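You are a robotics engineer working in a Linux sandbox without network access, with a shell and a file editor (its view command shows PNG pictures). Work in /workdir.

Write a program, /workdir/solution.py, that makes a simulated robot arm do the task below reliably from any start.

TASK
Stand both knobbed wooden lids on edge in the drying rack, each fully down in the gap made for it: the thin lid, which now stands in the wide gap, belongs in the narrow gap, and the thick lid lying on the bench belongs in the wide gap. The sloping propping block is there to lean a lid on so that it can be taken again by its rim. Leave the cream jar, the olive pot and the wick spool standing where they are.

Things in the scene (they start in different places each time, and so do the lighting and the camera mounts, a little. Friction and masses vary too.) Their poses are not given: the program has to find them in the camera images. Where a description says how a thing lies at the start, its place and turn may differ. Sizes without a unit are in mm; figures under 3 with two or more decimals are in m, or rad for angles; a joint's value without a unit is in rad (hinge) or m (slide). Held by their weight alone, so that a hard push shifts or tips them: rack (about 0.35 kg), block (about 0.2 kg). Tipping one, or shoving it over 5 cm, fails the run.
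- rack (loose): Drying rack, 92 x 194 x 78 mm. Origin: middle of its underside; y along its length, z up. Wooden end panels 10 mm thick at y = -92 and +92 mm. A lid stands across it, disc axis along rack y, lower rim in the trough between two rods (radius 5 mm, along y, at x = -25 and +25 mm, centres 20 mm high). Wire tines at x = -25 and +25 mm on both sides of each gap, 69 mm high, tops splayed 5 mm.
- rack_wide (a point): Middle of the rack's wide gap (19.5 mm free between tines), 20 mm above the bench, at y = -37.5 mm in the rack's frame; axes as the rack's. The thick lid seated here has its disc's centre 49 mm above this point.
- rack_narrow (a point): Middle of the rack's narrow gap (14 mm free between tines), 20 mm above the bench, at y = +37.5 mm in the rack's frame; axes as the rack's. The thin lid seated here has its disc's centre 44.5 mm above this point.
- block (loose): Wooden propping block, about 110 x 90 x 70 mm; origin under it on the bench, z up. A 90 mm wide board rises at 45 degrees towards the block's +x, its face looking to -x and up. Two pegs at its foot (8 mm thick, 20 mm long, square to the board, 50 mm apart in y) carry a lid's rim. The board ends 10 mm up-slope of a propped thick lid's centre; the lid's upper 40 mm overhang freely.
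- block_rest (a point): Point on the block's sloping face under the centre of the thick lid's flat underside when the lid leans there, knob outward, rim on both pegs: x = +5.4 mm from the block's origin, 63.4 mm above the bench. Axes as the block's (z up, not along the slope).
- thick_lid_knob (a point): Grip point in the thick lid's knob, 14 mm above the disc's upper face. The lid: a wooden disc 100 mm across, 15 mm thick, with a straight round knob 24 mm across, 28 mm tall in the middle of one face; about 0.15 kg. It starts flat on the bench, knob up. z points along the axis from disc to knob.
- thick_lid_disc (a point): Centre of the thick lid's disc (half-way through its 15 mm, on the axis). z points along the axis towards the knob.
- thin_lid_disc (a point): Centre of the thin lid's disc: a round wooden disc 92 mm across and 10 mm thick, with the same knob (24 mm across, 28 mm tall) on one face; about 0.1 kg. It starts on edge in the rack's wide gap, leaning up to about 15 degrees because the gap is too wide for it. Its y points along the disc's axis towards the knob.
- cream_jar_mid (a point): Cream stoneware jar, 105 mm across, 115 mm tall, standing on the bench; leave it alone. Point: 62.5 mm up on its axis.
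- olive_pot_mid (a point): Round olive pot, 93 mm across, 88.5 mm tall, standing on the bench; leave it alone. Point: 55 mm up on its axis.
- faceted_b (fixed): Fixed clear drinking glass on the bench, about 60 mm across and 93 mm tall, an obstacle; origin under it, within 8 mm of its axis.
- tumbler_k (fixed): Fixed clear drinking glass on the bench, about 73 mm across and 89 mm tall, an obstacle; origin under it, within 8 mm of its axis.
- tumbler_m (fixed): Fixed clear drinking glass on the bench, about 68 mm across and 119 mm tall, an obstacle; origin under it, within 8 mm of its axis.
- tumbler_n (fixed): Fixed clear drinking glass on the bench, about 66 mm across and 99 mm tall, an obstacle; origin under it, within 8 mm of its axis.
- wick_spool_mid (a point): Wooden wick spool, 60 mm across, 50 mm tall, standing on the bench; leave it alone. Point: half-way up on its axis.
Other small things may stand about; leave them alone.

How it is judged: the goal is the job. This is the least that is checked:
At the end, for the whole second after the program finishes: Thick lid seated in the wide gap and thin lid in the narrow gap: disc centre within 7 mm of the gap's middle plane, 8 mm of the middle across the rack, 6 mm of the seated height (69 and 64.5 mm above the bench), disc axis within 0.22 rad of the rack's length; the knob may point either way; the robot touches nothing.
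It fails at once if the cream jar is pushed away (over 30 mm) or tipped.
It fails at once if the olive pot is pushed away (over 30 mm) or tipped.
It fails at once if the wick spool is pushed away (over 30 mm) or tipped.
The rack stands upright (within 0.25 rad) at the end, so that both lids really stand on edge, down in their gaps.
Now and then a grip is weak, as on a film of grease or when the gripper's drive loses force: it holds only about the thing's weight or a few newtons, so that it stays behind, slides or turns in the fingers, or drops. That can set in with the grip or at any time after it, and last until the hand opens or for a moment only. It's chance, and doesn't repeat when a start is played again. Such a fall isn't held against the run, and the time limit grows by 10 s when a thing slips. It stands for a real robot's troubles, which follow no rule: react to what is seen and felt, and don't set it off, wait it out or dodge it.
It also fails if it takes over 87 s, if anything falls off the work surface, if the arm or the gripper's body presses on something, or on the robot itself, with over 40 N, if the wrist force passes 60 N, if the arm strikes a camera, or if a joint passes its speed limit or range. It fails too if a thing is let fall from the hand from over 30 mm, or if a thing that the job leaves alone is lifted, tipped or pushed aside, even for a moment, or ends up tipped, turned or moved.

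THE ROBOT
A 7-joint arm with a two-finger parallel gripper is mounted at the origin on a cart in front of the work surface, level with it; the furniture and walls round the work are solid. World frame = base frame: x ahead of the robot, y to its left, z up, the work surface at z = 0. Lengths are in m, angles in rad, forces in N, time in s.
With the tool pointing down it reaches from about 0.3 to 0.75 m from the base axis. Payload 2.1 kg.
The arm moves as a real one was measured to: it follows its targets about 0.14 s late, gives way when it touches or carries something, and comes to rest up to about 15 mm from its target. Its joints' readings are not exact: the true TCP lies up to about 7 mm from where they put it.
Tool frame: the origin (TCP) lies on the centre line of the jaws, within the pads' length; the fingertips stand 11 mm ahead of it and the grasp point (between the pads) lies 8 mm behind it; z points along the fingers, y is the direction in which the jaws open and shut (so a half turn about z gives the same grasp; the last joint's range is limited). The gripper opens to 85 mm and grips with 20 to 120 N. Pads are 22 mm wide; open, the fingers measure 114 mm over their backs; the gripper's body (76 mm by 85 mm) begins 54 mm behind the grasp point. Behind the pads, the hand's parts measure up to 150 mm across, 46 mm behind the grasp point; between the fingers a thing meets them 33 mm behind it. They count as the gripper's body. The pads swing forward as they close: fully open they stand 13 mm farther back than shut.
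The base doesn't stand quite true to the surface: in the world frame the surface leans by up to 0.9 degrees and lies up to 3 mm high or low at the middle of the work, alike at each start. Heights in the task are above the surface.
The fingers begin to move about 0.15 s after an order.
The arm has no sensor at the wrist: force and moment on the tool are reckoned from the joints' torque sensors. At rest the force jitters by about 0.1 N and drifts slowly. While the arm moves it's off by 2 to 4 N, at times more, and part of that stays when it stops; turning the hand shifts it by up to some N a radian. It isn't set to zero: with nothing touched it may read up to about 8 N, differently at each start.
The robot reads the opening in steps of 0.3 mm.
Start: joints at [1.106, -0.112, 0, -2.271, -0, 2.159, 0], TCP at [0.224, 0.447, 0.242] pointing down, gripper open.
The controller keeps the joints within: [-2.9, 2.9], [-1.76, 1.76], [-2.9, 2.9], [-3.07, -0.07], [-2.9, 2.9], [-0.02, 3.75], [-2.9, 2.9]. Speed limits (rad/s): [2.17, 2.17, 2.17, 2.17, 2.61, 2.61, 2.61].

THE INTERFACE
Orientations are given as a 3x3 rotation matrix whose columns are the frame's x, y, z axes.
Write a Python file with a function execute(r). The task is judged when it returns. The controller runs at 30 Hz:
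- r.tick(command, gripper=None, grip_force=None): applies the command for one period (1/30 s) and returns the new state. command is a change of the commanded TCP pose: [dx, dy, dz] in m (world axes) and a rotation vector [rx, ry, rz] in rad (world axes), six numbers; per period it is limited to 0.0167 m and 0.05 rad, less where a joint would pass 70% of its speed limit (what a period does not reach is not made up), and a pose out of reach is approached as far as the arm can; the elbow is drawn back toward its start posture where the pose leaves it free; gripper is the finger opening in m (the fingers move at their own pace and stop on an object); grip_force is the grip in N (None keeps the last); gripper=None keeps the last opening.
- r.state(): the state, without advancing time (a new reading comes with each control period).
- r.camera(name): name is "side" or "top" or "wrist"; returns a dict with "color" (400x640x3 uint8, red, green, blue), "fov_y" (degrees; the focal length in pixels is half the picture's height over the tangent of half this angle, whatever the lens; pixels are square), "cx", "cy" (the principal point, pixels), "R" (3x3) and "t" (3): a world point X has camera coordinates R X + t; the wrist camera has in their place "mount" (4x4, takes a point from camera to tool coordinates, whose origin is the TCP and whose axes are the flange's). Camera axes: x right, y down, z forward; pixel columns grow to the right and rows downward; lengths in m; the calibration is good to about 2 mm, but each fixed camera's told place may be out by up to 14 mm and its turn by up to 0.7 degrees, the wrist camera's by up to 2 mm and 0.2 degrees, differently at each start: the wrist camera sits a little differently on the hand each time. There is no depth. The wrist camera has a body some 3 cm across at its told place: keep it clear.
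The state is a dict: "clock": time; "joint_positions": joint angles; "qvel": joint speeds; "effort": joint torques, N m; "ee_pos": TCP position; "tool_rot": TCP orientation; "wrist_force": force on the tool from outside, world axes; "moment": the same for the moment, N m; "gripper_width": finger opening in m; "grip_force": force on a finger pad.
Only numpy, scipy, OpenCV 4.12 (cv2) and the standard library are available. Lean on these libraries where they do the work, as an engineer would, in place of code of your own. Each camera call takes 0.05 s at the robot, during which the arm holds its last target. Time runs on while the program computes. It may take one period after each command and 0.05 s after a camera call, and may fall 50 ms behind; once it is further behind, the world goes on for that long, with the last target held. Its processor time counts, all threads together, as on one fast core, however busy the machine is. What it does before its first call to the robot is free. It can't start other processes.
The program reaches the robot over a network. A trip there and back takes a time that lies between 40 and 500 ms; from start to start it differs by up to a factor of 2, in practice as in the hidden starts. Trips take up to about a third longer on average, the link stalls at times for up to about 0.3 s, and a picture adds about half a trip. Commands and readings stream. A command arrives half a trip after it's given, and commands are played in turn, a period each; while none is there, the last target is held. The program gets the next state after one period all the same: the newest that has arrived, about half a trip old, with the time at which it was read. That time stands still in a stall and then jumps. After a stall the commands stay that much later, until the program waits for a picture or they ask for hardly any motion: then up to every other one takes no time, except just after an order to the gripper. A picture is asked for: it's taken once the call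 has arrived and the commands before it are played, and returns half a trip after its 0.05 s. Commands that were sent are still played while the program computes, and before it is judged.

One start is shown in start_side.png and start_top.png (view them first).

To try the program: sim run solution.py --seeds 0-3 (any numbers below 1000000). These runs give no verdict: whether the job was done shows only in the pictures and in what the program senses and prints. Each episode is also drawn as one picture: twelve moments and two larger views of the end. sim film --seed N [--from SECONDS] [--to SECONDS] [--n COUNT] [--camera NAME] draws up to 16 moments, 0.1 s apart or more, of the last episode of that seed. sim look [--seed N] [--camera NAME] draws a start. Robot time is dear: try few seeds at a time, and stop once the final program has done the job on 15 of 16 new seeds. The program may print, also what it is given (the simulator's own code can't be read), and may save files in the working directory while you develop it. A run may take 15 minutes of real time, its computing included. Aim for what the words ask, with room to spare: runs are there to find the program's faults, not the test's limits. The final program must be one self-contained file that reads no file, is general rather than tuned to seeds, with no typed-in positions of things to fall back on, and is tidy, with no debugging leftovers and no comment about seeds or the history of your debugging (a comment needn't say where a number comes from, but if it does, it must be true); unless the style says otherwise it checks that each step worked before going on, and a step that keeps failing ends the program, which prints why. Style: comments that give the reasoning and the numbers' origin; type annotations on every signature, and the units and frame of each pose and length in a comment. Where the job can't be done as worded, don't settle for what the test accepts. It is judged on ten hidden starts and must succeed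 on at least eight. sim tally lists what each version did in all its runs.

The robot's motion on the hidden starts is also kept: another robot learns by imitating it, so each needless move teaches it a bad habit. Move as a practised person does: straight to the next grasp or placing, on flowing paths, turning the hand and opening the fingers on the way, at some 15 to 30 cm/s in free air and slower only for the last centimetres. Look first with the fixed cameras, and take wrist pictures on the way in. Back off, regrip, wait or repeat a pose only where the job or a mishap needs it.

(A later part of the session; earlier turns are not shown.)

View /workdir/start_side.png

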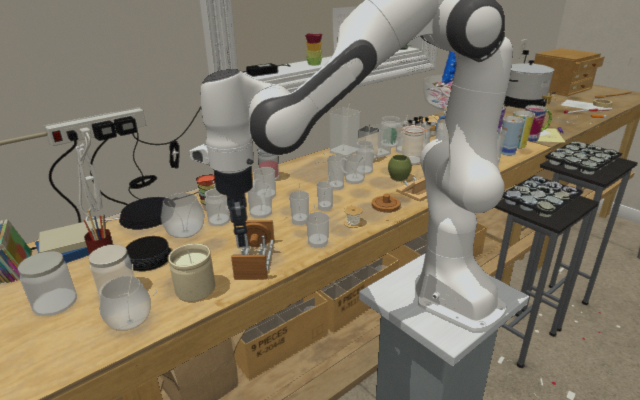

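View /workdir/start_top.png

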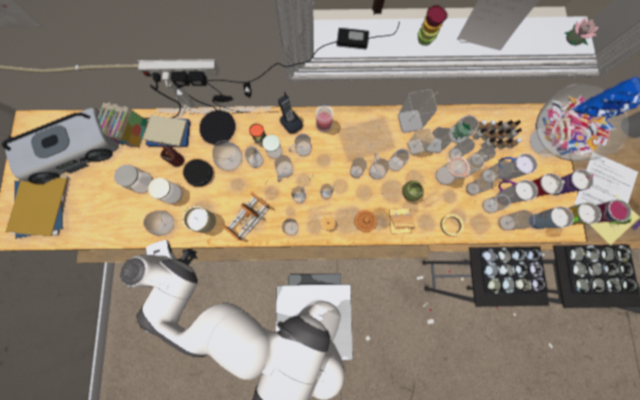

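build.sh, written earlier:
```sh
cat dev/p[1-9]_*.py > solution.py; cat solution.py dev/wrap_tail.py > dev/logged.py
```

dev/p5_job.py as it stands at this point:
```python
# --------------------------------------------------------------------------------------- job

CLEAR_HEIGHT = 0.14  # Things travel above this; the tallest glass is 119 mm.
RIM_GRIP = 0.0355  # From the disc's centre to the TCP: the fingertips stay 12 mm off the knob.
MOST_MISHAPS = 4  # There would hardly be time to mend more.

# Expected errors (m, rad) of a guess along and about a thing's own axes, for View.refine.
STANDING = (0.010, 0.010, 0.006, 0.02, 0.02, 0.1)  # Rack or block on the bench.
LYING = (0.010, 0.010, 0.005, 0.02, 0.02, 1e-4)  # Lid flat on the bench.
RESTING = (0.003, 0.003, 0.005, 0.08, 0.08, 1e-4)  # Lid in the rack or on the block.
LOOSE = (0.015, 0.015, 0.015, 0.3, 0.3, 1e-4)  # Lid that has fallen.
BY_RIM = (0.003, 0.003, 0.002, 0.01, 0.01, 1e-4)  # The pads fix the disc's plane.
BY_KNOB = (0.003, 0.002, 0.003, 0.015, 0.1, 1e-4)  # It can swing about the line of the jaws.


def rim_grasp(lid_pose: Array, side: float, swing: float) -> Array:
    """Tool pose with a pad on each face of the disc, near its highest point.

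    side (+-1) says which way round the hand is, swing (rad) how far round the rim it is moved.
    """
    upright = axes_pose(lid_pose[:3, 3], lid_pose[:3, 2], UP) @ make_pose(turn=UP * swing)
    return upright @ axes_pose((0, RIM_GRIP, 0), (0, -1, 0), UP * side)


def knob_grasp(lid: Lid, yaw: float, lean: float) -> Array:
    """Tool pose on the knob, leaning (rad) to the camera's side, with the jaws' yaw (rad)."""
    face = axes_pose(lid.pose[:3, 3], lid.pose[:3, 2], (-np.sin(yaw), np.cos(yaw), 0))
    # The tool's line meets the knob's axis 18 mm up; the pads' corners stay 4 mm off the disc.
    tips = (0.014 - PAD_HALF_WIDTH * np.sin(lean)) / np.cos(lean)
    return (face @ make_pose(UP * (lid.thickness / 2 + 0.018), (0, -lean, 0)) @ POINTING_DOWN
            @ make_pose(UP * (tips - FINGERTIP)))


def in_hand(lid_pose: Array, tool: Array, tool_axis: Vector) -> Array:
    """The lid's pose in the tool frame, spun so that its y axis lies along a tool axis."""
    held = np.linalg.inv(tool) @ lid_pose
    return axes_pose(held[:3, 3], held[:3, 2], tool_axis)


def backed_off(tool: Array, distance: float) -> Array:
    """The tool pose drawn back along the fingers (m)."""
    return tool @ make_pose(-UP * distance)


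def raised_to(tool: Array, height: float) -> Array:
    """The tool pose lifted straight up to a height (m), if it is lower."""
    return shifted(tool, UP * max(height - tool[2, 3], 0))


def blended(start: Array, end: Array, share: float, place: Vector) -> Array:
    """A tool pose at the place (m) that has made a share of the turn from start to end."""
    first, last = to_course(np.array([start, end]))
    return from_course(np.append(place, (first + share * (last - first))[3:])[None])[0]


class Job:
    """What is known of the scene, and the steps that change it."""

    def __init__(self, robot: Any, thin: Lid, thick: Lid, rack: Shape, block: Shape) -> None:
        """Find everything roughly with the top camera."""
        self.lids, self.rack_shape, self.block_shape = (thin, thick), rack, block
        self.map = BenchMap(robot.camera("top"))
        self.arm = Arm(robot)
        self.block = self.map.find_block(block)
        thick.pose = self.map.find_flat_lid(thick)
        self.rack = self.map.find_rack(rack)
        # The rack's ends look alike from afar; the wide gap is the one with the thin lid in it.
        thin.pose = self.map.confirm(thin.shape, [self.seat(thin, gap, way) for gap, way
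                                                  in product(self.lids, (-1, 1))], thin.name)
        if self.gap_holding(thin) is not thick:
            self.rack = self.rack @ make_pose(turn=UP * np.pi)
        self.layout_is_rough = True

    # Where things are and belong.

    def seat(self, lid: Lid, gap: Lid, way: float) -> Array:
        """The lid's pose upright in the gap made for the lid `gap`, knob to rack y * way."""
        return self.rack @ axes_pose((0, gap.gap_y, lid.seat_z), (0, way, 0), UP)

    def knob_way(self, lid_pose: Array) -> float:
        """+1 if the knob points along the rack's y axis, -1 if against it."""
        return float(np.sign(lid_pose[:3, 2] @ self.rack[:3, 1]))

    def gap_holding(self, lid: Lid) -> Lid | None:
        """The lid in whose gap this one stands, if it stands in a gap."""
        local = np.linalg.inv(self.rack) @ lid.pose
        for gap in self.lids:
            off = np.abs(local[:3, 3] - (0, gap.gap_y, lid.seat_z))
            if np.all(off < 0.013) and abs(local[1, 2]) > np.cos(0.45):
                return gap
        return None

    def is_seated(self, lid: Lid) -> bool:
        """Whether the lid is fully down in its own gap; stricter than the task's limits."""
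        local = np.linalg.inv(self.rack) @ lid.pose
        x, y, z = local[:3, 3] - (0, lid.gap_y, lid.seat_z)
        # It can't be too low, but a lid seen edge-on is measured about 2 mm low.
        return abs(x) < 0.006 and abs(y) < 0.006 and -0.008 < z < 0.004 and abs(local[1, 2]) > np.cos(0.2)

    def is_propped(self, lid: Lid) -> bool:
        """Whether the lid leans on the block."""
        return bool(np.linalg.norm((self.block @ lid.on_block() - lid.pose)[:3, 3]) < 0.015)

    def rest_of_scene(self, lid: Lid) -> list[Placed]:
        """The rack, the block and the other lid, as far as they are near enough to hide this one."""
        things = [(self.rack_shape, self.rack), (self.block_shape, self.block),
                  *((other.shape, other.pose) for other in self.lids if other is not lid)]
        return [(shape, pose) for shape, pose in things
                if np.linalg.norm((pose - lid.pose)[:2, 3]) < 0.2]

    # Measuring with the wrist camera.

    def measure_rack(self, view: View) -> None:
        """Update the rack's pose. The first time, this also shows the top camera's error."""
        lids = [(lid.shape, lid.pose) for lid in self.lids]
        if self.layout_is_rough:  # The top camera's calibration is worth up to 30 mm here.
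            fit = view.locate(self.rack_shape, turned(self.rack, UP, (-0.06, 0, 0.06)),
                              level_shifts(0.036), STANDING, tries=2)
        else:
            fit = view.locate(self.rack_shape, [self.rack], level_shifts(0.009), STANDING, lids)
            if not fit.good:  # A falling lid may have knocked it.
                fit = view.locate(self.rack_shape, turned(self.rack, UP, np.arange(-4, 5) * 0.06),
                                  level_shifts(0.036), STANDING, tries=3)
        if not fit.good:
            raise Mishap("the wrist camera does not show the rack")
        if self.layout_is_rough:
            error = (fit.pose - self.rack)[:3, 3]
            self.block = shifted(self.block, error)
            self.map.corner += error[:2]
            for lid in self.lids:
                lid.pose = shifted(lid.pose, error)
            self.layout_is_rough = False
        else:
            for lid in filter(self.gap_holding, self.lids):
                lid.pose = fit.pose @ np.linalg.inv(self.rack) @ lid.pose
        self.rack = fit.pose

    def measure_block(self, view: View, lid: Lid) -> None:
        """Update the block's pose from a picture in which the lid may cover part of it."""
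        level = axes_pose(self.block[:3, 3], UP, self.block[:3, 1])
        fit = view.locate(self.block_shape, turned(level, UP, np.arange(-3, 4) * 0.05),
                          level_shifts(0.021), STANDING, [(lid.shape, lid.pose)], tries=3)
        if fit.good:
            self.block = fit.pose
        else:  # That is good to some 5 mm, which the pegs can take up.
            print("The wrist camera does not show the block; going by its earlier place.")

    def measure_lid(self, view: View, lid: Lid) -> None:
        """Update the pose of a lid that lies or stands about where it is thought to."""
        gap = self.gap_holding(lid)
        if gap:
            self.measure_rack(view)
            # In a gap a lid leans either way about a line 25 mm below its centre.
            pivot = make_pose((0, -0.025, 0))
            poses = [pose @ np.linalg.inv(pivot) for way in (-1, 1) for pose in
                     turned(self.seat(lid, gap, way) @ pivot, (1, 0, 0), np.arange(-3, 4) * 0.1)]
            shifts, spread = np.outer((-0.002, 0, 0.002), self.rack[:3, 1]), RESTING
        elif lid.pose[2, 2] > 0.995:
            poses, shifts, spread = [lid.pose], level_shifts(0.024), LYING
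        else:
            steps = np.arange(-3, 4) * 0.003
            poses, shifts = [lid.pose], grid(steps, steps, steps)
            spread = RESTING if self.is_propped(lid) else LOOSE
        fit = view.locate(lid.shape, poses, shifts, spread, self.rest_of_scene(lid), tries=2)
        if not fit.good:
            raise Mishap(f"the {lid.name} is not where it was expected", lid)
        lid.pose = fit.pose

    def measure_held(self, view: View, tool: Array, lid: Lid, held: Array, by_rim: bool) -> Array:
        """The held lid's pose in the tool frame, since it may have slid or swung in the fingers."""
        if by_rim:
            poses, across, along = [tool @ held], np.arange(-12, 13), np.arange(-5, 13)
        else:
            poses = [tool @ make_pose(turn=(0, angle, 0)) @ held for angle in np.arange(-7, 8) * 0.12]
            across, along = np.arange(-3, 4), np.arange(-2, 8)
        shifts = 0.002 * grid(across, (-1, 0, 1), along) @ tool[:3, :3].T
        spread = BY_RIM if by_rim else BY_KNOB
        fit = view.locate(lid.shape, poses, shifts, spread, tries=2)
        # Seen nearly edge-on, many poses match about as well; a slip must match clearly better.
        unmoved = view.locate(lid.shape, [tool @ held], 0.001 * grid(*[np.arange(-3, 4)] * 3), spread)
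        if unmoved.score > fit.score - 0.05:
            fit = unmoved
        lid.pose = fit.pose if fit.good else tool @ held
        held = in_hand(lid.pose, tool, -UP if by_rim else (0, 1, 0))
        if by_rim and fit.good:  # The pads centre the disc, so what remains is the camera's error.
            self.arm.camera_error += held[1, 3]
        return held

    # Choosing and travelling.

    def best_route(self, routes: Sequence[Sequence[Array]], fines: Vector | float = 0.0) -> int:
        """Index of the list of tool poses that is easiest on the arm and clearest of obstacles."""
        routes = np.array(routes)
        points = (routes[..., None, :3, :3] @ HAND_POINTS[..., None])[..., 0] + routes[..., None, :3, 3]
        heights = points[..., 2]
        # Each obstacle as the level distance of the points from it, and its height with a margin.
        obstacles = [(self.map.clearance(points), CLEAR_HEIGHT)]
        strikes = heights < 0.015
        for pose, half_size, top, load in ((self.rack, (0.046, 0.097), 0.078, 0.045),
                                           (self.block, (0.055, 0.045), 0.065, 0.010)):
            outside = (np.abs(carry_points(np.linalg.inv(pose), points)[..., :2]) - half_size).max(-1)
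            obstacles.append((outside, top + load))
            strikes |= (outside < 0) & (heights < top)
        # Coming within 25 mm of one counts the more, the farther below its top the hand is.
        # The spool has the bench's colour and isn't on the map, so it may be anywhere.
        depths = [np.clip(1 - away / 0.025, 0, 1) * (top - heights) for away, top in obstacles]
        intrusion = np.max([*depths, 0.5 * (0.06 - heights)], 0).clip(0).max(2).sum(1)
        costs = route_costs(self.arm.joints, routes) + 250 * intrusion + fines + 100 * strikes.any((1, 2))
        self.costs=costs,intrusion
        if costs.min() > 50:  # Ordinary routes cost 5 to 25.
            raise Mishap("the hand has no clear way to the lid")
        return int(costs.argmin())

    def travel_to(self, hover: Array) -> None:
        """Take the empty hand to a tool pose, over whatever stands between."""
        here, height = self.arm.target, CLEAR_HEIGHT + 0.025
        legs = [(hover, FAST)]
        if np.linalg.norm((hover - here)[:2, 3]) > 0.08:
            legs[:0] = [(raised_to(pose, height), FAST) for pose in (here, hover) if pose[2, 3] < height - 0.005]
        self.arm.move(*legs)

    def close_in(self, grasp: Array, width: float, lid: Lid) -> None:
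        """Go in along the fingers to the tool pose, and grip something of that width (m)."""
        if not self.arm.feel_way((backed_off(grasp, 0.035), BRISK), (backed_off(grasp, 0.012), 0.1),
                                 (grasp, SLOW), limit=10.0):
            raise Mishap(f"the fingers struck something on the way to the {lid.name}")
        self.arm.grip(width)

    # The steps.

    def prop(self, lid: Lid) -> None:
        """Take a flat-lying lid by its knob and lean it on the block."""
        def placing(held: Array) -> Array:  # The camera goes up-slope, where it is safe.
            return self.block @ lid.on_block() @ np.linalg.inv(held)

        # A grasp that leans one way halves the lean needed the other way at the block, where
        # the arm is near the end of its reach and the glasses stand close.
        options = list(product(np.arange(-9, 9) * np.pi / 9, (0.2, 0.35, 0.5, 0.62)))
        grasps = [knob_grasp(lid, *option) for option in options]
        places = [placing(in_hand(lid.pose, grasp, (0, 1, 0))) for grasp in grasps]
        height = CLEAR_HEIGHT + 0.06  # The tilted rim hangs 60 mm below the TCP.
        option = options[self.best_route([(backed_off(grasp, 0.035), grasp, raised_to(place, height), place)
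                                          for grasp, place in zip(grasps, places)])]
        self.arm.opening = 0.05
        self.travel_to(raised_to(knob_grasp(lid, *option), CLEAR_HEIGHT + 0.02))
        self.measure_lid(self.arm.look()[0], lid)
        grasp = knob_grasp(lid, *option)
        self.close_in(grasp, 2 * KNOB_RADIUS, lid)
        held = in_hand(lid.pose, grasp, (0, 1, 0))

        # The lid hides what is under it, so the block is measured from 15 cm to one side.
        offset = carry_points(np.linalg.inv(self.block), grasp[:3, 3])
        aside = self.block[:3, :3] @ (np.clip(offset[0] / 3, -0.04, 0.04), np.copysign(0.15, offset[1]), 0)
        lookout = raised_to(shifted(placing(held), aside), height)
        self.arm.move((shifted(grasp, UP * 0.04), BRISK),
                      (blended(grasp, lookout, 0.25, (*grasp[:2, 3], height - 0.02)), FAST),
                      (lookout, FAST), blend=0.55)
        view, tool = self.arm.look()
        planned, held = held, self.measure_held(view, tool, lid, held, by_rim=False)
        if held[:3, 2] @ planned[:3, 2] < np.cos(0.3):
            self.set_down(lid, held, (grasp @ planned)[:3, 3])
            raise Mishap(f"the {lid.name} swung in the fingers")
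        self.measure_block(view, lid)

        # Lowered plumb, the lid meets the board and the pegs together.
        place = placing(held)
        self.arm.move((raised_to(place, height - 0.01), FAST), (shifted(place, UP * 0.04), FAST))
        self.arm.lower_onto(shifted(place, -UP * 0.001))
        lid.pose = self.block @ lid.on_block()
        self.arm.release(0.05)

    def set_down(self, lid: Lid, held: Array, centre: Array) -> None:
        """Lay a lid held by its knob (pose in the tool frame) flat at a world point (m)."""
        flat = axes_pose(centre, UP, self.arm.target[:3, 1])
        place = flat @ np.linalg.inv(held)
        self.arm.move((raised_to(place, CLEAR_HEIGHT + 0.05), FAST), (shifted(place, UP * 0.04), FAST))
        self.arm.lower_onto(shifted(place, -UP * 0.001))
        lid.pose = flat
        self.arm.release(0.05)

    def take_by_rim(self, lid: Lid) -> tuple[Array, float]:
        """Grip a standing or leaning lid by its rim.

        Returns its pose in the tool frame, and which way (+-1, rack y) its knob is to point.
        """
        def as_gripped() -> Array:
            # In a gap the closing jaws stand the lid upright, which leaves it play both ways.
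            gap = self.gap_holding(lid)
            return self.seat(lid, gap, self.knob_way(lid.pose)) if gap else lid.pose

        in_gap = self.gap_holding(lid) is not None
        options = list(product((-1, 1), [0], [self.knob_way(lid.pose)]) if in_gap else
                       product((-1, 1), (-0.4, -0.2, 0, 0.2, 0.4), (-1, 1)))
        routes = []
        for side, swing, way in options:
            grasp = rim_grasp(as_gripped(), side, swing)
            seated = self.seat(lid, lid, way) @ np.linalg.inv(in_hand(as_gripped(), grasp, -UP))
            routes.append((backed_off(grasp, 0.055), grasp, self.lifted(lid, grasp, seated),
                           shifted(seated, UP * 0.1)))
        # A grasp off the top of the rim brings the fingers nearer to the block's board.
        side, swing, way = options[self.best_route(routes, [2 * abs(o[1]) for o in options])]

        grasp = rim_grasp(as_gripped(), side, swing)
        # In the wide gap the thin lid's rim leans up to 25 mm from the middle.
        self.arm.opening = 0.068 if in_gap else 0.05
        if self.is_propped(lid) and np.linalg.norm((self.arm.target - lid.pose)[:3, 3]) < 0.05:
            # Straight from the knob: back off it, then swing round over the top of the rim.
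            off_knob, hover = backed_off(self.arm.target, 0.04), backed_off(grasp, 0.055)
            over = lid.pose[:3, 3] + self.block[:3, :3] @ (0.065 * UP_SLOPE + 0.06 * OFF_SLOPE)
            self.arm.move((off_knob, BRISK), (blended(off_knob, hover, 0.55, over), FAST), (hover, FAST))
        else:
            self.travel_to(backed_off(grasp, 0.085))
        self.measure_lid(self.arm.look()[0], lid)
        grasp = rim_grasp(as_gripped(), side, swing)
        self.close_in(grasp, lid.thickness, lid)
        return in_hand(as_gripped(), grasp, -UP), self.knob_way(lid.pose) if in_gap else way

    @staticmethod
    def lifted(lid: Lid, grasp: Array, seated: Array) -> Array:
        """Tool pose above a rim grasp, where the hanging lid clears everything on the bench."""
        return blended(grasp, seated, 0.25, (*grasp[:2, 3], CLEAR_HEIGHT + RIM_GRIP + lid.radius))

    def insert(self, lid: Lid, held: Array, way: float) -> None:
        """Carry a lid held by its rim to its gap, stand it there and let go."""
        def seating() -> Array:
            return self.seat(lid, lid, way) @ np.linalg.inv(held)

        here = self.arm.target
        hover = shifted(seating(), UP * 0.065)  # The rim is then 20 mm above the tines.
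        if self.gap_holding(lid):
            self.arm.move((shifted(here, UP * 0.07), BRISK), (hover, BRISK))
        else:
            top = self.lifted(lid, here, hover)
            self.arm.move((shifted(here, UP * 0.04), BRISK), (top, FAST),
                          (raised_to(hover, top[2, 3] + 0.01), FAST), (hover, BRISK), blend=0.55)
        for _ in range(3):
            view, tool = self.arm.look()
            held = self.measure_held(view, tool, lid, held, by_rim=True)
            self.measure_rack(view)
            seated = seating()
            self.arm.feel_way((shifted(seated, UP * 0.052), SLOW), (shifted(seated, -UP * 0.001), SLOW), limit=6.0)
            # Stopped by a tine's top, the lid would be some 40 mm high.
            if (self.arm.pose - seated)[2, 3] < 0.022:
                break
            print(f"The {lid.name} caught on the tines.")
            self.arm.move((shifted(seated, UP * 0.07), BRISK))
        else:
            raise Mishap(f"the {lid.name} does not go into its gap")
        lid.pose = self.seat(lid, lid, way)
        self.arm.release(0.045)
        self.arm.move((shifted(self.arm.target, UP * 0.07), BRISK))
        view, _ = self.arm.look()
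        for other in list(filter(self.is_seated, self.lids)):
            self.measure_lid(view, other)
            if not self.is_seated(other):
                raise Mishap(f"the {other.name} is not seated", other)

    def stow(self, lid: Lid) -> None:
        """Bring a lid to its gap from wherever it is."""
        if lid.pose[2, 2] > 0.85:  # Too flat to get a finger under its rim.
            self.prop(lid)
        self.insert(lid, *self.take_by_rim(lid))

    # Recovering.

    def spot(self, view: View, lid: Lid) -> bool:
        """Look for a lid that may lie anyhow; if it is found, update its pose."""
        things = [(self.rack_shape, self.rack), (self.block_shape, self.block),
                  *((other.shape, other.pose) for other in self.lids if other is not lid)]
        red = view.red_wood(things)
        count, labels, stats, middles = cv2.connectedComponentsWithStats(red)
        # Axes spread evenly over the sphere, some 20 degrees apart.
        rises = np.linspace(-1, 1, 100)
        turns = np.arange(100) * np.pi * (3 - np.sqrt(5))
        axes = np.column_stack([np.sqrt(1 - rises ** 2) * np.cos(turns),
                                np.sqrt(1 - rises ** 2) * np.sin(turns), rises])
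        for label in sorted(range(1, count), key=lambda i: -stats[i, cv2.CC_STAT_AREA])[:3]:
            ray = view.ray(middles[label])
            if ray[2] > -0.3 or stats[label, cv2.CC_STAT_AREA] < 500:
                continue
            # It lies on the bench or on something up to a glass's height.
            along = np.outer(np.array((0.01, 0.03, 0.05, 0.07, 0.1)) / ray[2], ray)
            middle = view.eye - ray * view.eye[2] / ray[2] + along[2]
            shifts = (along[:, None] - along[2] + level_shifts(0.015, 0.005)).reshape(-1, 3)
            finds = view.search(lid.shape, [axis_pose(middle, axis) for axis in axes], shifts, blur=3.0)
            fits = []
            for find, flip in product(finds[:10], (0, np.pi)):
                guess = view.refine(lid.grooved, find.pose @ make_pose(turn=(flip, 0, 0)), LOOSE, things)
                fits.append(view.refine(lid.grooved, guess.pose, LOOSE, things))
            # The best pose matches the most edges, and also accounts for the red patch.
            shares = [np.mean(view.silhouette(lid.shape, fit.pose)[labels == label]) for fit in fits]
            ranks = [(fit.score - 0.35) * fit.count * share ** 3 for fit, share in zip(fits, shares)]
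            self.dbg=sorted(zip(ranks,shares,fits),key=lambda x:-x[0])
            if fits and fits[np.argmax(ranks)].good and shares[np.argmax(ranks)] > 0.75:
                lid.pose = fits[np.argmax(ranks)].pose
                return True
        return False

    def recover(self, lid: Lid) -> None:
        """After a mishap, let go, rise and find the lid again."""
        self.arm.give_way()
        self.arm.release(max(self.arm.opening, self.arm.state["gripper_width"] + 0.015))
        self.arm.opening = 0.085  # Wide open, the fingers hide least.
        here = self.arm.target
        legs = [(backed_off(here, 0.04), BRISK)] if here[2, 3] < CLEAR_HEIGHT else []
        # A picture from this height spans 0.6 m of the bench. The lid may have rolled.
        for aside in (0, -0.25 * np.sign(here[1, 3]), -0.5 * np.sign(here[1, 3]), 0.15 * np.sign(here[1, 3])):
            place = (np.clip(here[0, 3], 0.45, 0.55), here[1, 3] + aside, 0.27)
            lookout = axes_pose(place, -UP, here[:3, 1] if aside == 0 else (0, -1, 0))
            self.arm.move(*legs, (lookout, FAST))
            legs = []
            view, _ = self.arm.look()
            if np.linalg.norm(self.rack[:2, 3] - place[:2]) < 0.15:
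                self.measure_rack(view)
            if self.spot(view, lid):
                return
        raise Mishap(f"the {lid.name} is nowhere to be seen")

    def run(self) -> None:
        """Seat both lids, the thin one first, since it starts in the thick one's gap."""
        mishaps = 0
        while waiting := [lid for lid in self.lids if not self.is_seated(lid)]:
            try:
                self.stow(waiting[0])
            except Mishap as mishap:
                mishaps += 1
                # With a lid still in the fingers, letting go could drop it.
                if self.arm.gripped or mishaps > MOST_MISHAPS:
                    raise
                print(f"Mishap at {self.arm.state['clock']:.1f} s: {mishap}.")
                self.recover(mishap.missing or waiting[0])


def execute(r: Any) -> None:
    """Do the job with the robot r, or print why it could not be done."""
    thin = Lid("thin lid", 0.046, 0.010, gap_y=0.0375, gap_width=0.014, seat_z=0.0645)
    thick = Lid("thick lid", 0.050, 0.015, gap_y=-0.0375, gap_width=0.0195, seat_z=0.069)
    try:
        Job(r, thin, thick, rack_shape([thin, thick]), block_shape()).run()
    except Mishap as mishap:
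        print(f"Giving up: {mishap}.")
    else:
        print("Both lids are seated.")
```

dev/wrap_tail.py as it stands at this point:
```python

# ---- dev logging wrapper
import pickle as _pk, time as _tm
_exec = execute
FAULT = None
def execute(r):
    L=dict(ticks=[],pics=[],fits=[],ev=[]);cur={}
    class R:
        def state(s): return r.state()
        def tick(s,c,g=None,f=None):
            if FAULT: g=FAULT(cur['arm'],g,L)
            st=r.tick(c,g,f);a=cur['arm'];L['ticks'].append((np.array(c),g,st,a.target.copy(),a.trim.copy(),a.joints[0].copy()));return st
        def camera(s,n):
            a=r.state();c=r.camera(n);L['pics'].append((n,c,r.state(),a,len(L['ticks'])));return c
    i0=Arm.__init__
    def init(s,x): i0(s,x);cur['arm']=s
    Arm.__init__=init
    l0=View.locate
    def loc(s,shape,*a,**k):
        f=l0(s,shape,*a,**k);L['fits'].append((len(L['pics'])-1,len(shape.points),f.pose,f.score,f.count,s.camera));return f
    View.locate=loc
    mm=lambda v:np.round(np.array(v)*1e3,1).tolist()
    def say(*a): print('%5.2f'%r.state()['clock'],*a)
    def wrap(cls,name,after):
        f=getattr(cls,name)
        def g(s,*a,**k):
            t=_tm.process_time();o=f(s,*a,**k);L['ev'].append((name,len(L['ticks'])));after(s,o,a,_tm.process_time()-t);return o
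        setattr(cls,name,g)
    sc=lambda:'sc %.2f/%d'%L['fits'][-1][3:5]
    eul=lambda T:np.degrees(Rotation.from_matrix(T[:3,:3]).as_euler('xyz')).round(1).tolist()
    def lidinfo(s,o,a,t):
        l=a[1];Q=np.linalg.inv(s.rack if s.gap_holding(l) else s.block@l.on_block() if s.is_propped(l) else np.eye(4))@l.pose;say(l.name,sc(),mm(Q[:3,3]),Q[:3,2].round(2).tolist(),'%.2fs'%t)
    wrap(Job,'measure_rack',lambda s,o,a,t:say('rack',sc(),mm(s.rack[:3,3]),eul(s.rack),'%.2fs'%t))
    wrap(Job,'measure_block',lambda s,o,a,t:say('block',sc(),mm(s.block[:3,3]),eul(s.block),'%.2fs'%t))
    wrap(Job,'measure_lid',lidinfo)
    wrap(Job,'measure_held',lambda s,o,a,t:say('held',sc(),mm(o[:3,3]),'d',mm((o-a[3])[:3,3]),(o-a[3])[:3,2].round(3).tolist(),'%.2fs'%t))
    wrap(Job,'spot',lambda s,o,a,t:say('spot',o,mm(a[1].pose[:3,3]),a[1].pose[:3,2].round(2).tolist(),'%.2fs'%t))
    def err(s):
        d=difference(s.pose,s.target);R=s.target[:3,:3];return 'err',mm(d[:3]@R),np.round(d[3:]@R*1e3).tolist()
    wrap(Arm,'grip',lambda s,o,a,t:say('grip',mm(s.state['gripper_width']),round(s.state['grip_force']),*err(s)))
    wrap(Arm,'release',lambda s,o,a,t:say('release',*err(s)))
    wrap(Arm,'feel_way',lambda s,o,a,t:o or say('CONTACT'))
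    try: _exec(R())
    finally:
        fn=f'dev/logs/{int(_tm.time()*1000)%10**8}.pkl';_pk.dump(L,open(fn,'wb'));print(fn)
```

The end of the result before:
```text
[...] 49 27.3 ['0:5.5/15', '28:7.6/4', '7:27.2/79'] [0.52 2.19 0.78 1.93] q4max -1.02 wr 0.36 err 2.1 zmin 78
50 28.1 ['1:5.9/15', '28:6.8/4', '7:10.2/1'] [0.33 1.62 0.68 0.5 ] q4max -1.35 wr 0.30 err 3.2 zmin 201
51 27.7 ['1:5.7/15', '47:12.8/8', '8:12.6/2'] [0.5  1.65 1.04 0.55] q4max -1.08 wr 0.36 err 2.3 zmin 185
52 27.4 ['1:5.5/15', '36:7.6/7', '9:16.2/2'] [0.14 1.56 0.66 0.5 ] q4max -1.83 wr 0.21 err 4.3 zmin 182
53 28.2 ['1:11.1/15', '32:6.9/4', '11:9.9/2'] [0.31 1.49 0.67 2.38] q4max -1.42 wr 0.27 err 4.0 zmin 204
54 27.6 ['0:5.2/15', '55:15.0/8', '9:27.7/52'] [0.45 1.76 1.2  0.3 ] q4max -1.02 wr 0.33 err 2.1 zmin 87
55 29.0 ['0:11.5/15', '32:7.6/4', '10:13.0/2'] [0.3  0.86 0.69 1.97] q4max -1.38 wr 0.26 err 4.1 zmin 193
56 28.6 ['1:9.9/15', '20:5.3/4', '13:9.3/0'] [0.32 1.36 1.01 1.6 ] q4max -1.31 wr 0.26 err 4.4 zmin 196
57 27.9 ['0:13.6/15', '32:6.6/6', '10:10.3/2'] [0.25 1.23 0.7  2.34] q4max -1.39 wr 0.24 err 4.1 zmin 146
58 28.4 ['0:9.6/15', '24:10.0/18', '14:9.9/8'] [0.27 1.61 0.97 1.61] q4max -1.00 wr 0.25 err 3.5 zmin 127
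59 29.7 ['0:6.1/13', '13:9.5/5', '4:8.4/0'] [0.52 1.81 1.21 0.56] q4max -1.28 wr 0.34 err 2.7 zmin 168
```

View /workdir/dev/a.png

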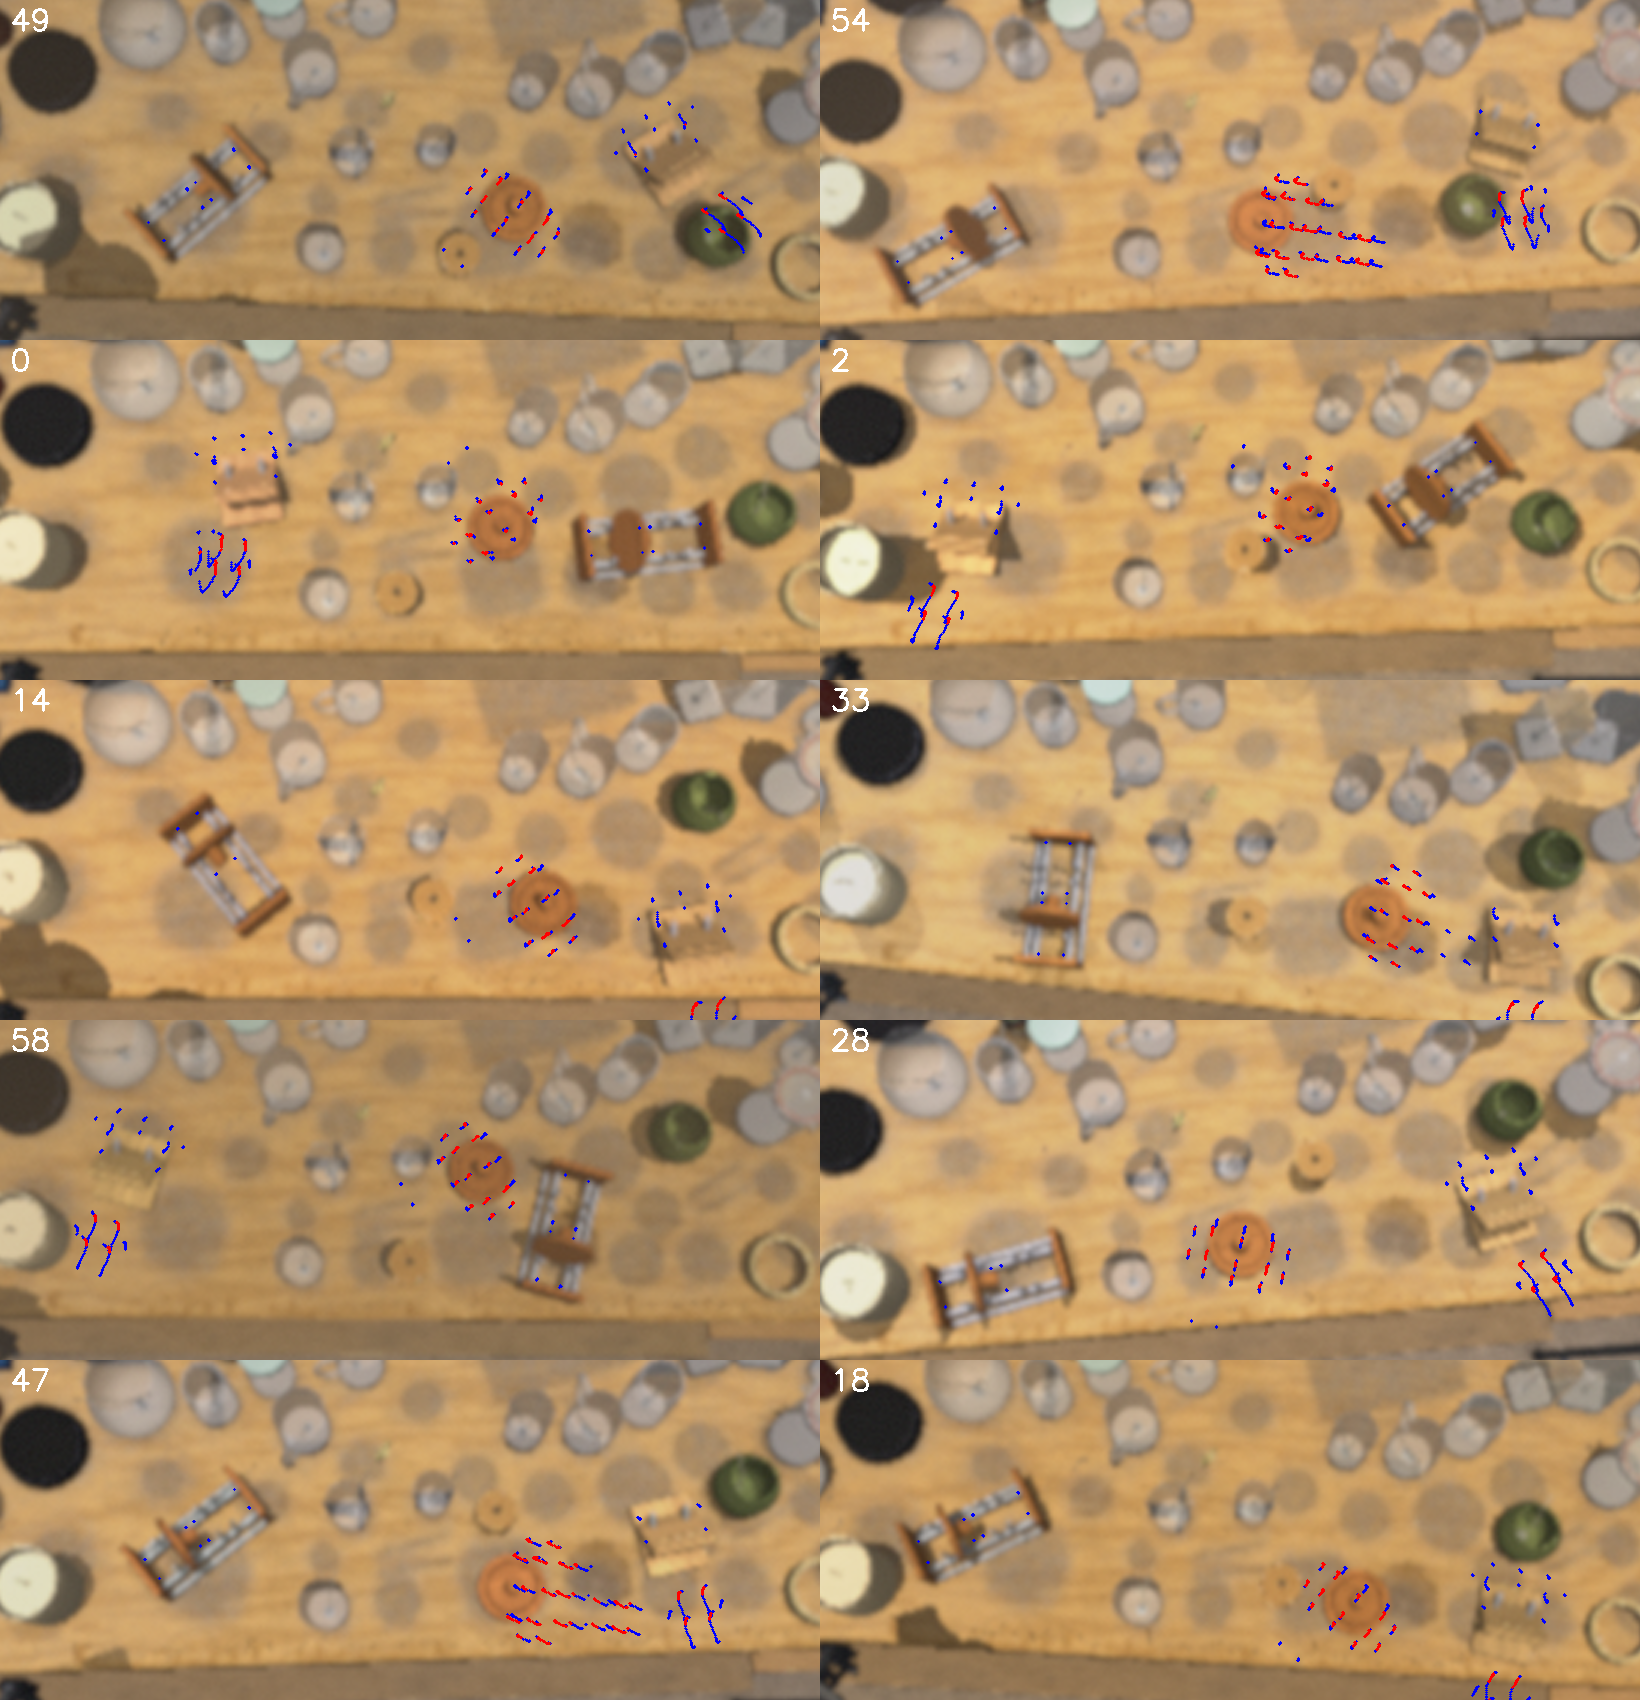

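```bash
cd /workdir; sed -i 's/self.arm.opening = 0.05$/self.arm.opening = 0.044/; s/self.arm.release(0.05)/self.arm.release(0.044)/; s/0.068 if in_gap else 0.05/0.068 if in_gap else 0.044/' dev/p5_job.py; sed -i "s/sc=lambda:'sc %.2f\/%d'%L\['fits'\]\[-1\]\[3:5\]/sc=lambda k=-1:'sc %.2f\/%d'%L['fits'][k][3:5]/; s/say('held',sc(),/say('held',sc(-2),sc(),/" dev/wrap_tail.py; sh dev/build.sh; mkdir -p dev/old; mv dev/logs/* dev/old/; sim run dev/logged.py --seeds 2-5
```

```text
seed 2: ran (34.31 s, 0.68 s of it while the program computed)
  peaks (forces smoothed over 0.04 s; joint_speed as a share of its limit): {'wrist_N': 3.65, 'joint_speed': 0.48}
  printed:
     4.31 rack sc 0.73/624 [540.7, -354.7, 0.4] [1.2, 0.0, -147.5] 0.08s
     4.31 thin lid sc 0.89/108 [1.5, -31.4, 61.4] [0.0, 0.98, -0.17] 0.10s
     6.25 grip 8.5 70 err [-3.0, -2.6, -1.6] [2.0, -5.0, 2.0]
     7.97 held sc 0.87/67 sc 0.89/67 [5.6, 1.4, 35.8] d [5.6, 1.4, 0.3] [-0.0, 0.0, 0.01] 0.04s
     8.03 rack sc 0.79/579 [541.6, -352.3, 0.8] [0.8, 0.3, -147.0] 0.02s
     9.73 release err [0.8, 0.1, -1.3] [-1.0, -2.0, 1.0]
    10.93 rack sc 0.80/558 [541.5, -351.6, 3.0] [0.8, 0.4, -146.8] 0.03s
    10.93 thin lid sc 0.87/117 [1.0, 39.1, 62.8] [0.0, 1.0, -0.02] 0.05s
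    12.46 thick lid sc 0.74/129 [506.0, -153.8, 5.7] [-0.01, 0.0, 1.0] 0.02s
    14.30 grip 21.9 68 err [0.8, -3.3, -0.1] [3.0, -4.0, 1.0]
    17.27 held sc 0.69/85 sc 0.70/85 [-5.3, -0.7, 21.4] d [-0.2, -0.7, -2.5] [0.026, 0.005, 0.006] 0.08s
    17.32 block sc 0.85/217 [469.2, 364.7, -0.6] [-0.9, 1.2, 171.7] 0.05s
    19.99 release err [-0.8, -0.1, -1.9] [3.0, 0.0, -1.0]
    22.83 thick lid sc 0.84/86 [-10.6, 0.6, 0.1] [0.05, -0.0, 1.0] 0.02s
    24.29 grip 14.0 68 err [3.8, 1.8, -1.8] [-3.0, 4.0, 1.0]
    29.41 held sc 0.82/71 sc 0.82/71 [-5.7, 0.4, 32.9] d [-5.7, 0.4, -2.6] [-0.002, -0.0, 0.001] 0.03s
    29.48 rack sc 0.80/416 [541.9, -351.4, 1.0] [0.8, 0.4, -146.8] 0.02s
    31.48 release err [-0.2, -0.8, 0.1] [2.0, -0.0, -1.0]
    32.80 rack sc 0.79/457 [541.2, -352.2, 3.1] [0.1, 0.2, -147.0] 0.04s
    32.87 thin lid sc 0.89/104 [1.4, 40.7, 62.3] [-0.0, 1.0, 0.02] 0.07s
    32.87 rack sc 0.81/455 [541.1, -352.0, 3.2] [-0.1, 0.2, -147.0] 0.03s
    32.91 thick lid sc 0.91/109 [1.6, -37.5, 65.5] [-0.0, -1.0, -0.01] 0.06s
    Both lids are seated.
    dev/logs/21921745.pkl
seed 3: ran (55.64 s, 2.12 s of it while the program computed)
  peaks (forces smoothed over 0.04 s; joint_speed as a share of its limit): {'wrist_N': 8.36, 'joint_speed': 0.65}
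  printed:
     4.22 rack sc 0.68/621 [454.9, -376.8, 0.1] [-0.1, -0.0, 28.9] 0.08s
     4.22 thin lid sc 0.83/101 [-1.5, -30.4, 61.0] [-0.0, 0.98, -0.18] 0.10s
     5.98 grip 8.5 71 err [-0.2, -1.4, -1.4] [1.0, -2.0, 1.0]
     7.66 held sc 0.66/63 sc 0.66/63 [2.9, 1.8, 37.6] d [2.9, 1.8, 2.1] [-0.0, -0.0, -0.008] 0.04s
     7.66 rack sc 0.72/550 [452.4, -374.3, 2.0] [-0.2, -0.4, 29.5] 0.02s
     9.27 release err [0.3, -0.4, 1.5] [-1.0, 2.0, -0.0]
    10.38 rack sc 0.71/556 [453.7, -376.3, 2.9] [-0.6, -0.5, 29.5] 0.04s
    10.38 thin lid sc 0.74/105 [-1.1, 40.8, 61.8] [0.0, 1.0, -0.07] 0.07s
    12.00 thick lid sc 0.66/132 [441.5, -156.5, 5.6] [-0.01, -0.0, 1.0] 0.02s
    13.82 grip 21.9 69 err [-0.9, -2.1, 0.1] [0.0, -4.0, 2.0]
    16.80 held sc 0.70/89 sc 0.70/89 [-10.2, -1.0, 22.4] d [2.0, -1.0, -1.1] [0.014, 0.004, 0.008] 0.06s
    16.80 block sc 0.66/200 [383.5, 372.7, -6.6] [-0.8, 0.7, 179.3] 0.04s
    19.01 CONTACT
    19.27 release err [0.3, -0.2, -0.1] [1.0, -0.0, -0.0]
    21.77 thick lid sc 0.84/109 [-4.6, 3.3, 4.9] [0.04, 0.0, 1.0] 0.02s
    23.13 grip 14.0 68 err [2.3, 0.7, -1.0] [-1.0, 1.0, 1.0]
    28.25 held sc 0.74/72 sc 0.74/72 [-4.0, 0.2, 33.0] d [-4.0, 0.2, -2.5] [-0.001, -0.0, -0.006] 0.02s
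    28.25 rack sc 0.80/416 [455.2, -376.1, 1.5] [-0.7, -0.4, 29.6] 0.01s
    30.02 release err [0.9, -1.1, 1.1] [2.0, 1.0, 1.0]
    31.12 rack sc 0.79/446 [454.5, -376.3, 2.7] [-0.8, -0.3, 29.5] 0.02s
    31.12 thin lid sc 0.62/87 [0.1, 44.9, 65.3] [-0.04, 0.98, -0.18] 0.04s
    Mishap at 31.1 s: the thin lid is not seated.
    31.43 release err [-0.4, 0.0, -2.1] [2.0, -2.0, -0.0]
    32.33 rack sc 0.78/456 [455.0, -375.9, 4.1] [-1.1, -0.2, 29.6] 0.03s
    32.33 spot False [432.1, -335.9, 68.5] [-0.52, 0.83, -0.2] 0.00s
    35.32 spot False [432.1, -335.9, 68.5] [-0.52, 0.83, -0.2] 0.01s
    36.76 spot False [432.1, -335.9, 68.5] [-0.52, 0.83, -0.2] 0.00s
    40.09 spot True [667.2, -954.9, 6.6] [0.82, 0.52, 0.22] 0.34s
    Mishap at 39.8 s: the hand has no clear way to the lid.
    41.59 release err [1.0, -1.1, 1.9] [-1.0, 1.0, -2.0]
    42.72 spot True [621.2, -910.5, 20.0] [0.86, 0.33, -0.4] 0.61s
    Mishap at 42.2 s: the hand has no clear way to the lid.
    44.23 release err [-0.3, -0.0, -0.1] [1.0, -0.0, 0.0]
    45.17 spot True [616.1, -904.4, 27.3] [0.84, 0.38, -0.38] 0.42s
    Mishap at 44.8 s: the hand has no clear way to the lid.
    46.67 release err [-0.1, 0.0, 0.2] [0.0, -0.0, 0.0]
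    47.59 spot False [616.1, -904.4, 27.3] [0.84, 0.38, -0.38] 0.41s
    49.06 rack sc 0.79/449 [452.0, -372.1, 1.2] [-1.0, -1.0, 29.6] 0.04s
    49.06 spot False [616.1, -904.4, 27.3] [0.84, 0.38, -0.38] 0.00s
    50.52 spot False [616.1, -904.4, 27.3] [0.84, 0.38, -0.38] 0.00s
    54.27 spot False [616.1, -904.4, 27.3] [0.84, 0.38, -0.38] 0.41s
    Giving up: the thin lid is nowhere to be seen.
    dev/logs/21948711.pkl
seed 4: ran (30.05 s, 0.34 s of it while the program computed)
  peaks (forces smoothed over 0.04 s; joint_speed as a share of its limit): {'wrist_N': 8.04, 'joint_speed': 0.61}
  printed:
     1.93 rack sc 0.63/608 [486.0, 287.0, -5.0] [1.2, 1.1, -151.2] 0.10s
     1.93 thin lid sc 0.93/105 [-1.1, -30.3, 62.0] [0.0, 0.97, -0.26] 0.13s
     3.73 grip 8.8 69 err [1.1, -1.6, -0.5] [2.0, 3.0, 0.0]
     5.48 held sc 0.84/65 sc 0.84/66 [-1.0, 1.8, 37.9] d [-1.0, 1.8, 2.4] [0.001, -0.0, 0.001] 0.04s
     5.54 rack sc 0.72/538 [484.7, 287.8, -3.0] [0.8, 1.1, -150.8] 0.02s
     7.17 release err [0.3, -0.7, 1.5] [-1.0, -1.0, -2.0]
     8.26 rack sc 0.70/559 [483.4, 289.1, -2.0] [0.7, 1.1, -150.9] 0.03s
     8.31 thin lid sc 0.85/101 [-1.4, 41.3, 61.7] [0.0, 0.99, -0.11] 0.06s
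    10.44 thick lid sc 0.75/130 [410.6, -164.9, 3.9] [-0.01, 0.0, 1.0] 0.02s
    12.28 grip 21.9 68 err [0.8, -2.1, -1.1] [-1.0, -1.0, 6.0]
    14.36 held sc 0.76/88 sc 0.76/88 [-6.2, -0.7, 28.6] d [-1.2, -0.7, 4.7] [-0.016, -0.001, -0.003] 0.05s
    14.36 block sc 0.83/55 [498.2, -299.8, -7.4] [-0.1, 1.1, 170.2] 0.02s
    16.62 CONTACT
    17.39 release err [-5.6, 0.6, -6.5] [-2.0, -4.0, 3.0]
    20.12 thick lid sc 0.86/89 [-1.6, 3.2, 11.9] [0.0, -0.0, 1.0] 0.02s
    21.52 grip 14.0 68 err [2.2, 0.0, -0.1] [-4.0, 3.0, 2.0]
    25.71 held sc 0.82/79 sc 0.82/79 [-4.1, -0.0, 34.4] d [-4.1, -0.0, -1.1] [-0.004, 0.0, 0.001] 0.03s
    25.71 rack sc 0.80/395 [483.2, 289.7, -3.6] [0.0, 1.3, -150.8] 0.01s
    27.51 release err [0.9, 2.0, 0.7] [0.0, 2.0, 2.0]
    28.67 rack sc 0.78/433 [482.8, 290.2, -2.2] [0.1, 1.3, -150.8] 0.02s
    28.67 thin lid sc 0.86/93 [-1.3, 42.6, 62.2] [0.01, 0.99, -0.1] 0.04s
    28.67 rack sc 0.78/438 [482.7, 290.2, -2.2] [0.1, 1.3, -150.8] 0.01s
    28.72 thick lid sc 0.86/116 [-1.5, -36.4, 66.4] [-0.01, -1.0, -0.01] 0.04s
    Both lids are seated.
    dev/logs/21913429.pkl
seed 5: ran (39.08 s, 0.91 s of it while the program computed)
  peaks (forces smoothed over 0.04 s; joint_speed as a share of its limit): {'wrist_N': 10.91, 'joint_speed': 0.58}
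  printed:
     4.19 rack sc 0.67/623 [450.9, -419.7, -1.4] [0.8, -1.1, -77.5] 0.10s
     4.19 thin lid sc 0.86/106 [1.6, -31.2, 60.5] [-0.01, 0.99, -0.16] 0.14s
     5.99 grip 8.8 70 err [2.0, -0.7, -1.1] [3.0, -0.0, 1.0]
     7.57 held sc 0.83/71 sc 0.82/71 [-3.0, 1.5, 38.9] d [-3.0, 1.5, 3.4] [-0.001, 0.0, 0.007] 0.03s
     7.57 rack sc 0.80/519 [450.7, -415.4, -0.8] [0.9, -1.0, -77.4] 0.02s
     9.46 release err [1.3, -1.9, 0.4] [2.0, 5.0, -2.0]
    10.68 rack sc 0.76/560 [451.5, -414.3, 0.2] [0.3, -0.9, -77.4] 0.03s
    10.68 thin lid sc 0.87/115 [1.5, 38.9, 62.0] [-0.0, 1.0, -0.01] 0.05s
    12.48 thick lid sc 0.73/129 [446.0, -98.3, 3.7] [-0.0, 0.0, 1.0] 0.01s
    14.32 grip 21.9 69 err [1.2, -2.7, -0.6] [3.0, -1.0, 1.0]
    Mishap at 15.0 s: the lid slipped out of the fingers.
    15.49 release err [1.0, 6.1, -15.8] [14.0, 22.0, 0.0]
    17.42 spot True [445.3, -98.7, 4.1] [-0.05, 0.03, 1.0] 0.54s
    18.71 thick lid sc 0.78/129 [445.0, -100.8, 1.7] [-0.04, 0.03, 1.0] 0.02s
    20.54 grip 21.9 69 err [-0.0, -4.2, -3.3] [5.0, -4.0, 4.0]
    23.11 held sc 0.67/85 sc 0.66/85 [-3.3, -0.1, 24.1] d [1.8, -0.1, 0.2] [0.016, -0.003, 0.003] 0.06s
    23.20 block sc 0.81/197 [539.7, 259.5, -4.1] [-1.8, 2.2, 155.2] 0.03s
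    25.39 CONTACT
    25.70 release err [-0.0, 0.1, -0.1] [-0.0, 0.0, -1.0]
    28.59 thick lid sc 0.82/107 [-5.5, 4.1, 7.1] [0.02, -0.02, 1.0] 0.02s
    30.00 grip 14.0 68 err [3.2, 0.4, -0.8] [-0.0, 2.0, -1.0]
    34.55 held sc 0.80/69 sc 0.84/69 [-2.6, -0.4, 35.8] d [-2.6, -0.4, 0.3] [-0.001, -0.0, -0.004] 0.04s
    34.61 rack sc 0.76/428 [451.8, -414.3, -0.2] [-0.2, -0.7, -77.3] 0.02s
    36.30 release err [1.0, 0.2, 0.8] [0.0, 2.0, -0.0]
    37.60 rack sc 0.76/463 [450.6, -414.9, 0.2] [-0.3, -0.8, -77.3] 0.04s
    37.66 thin lid sc 0.92/105 [1.6, 40.6, 62.5] [-0.0, 1.0, 0.02] 0.08s
    37.66 rack sc 0.76/461 [450.6, -414.9, 0.1] [-0.3, -0.8, -77.4] 0.03s
    37.66 thick lid sc 0.91/106 [1.8, -37.3, 64.9] [0.0, -1.0, -0.02] 0.06s
    Both lids are seated.
    dev/logs/21941703.pkl
seed 2 drawn, picture: /workdir/pics/film_8_2.png
seed 3 drawn, picture: /workdir/pics/film_8_3.png
seed 4 drawn, picture: /workdir/pics/film_8_4.png
seed 5 drawn, picture: /workdir/pics/film_8_5.png
4 run
```

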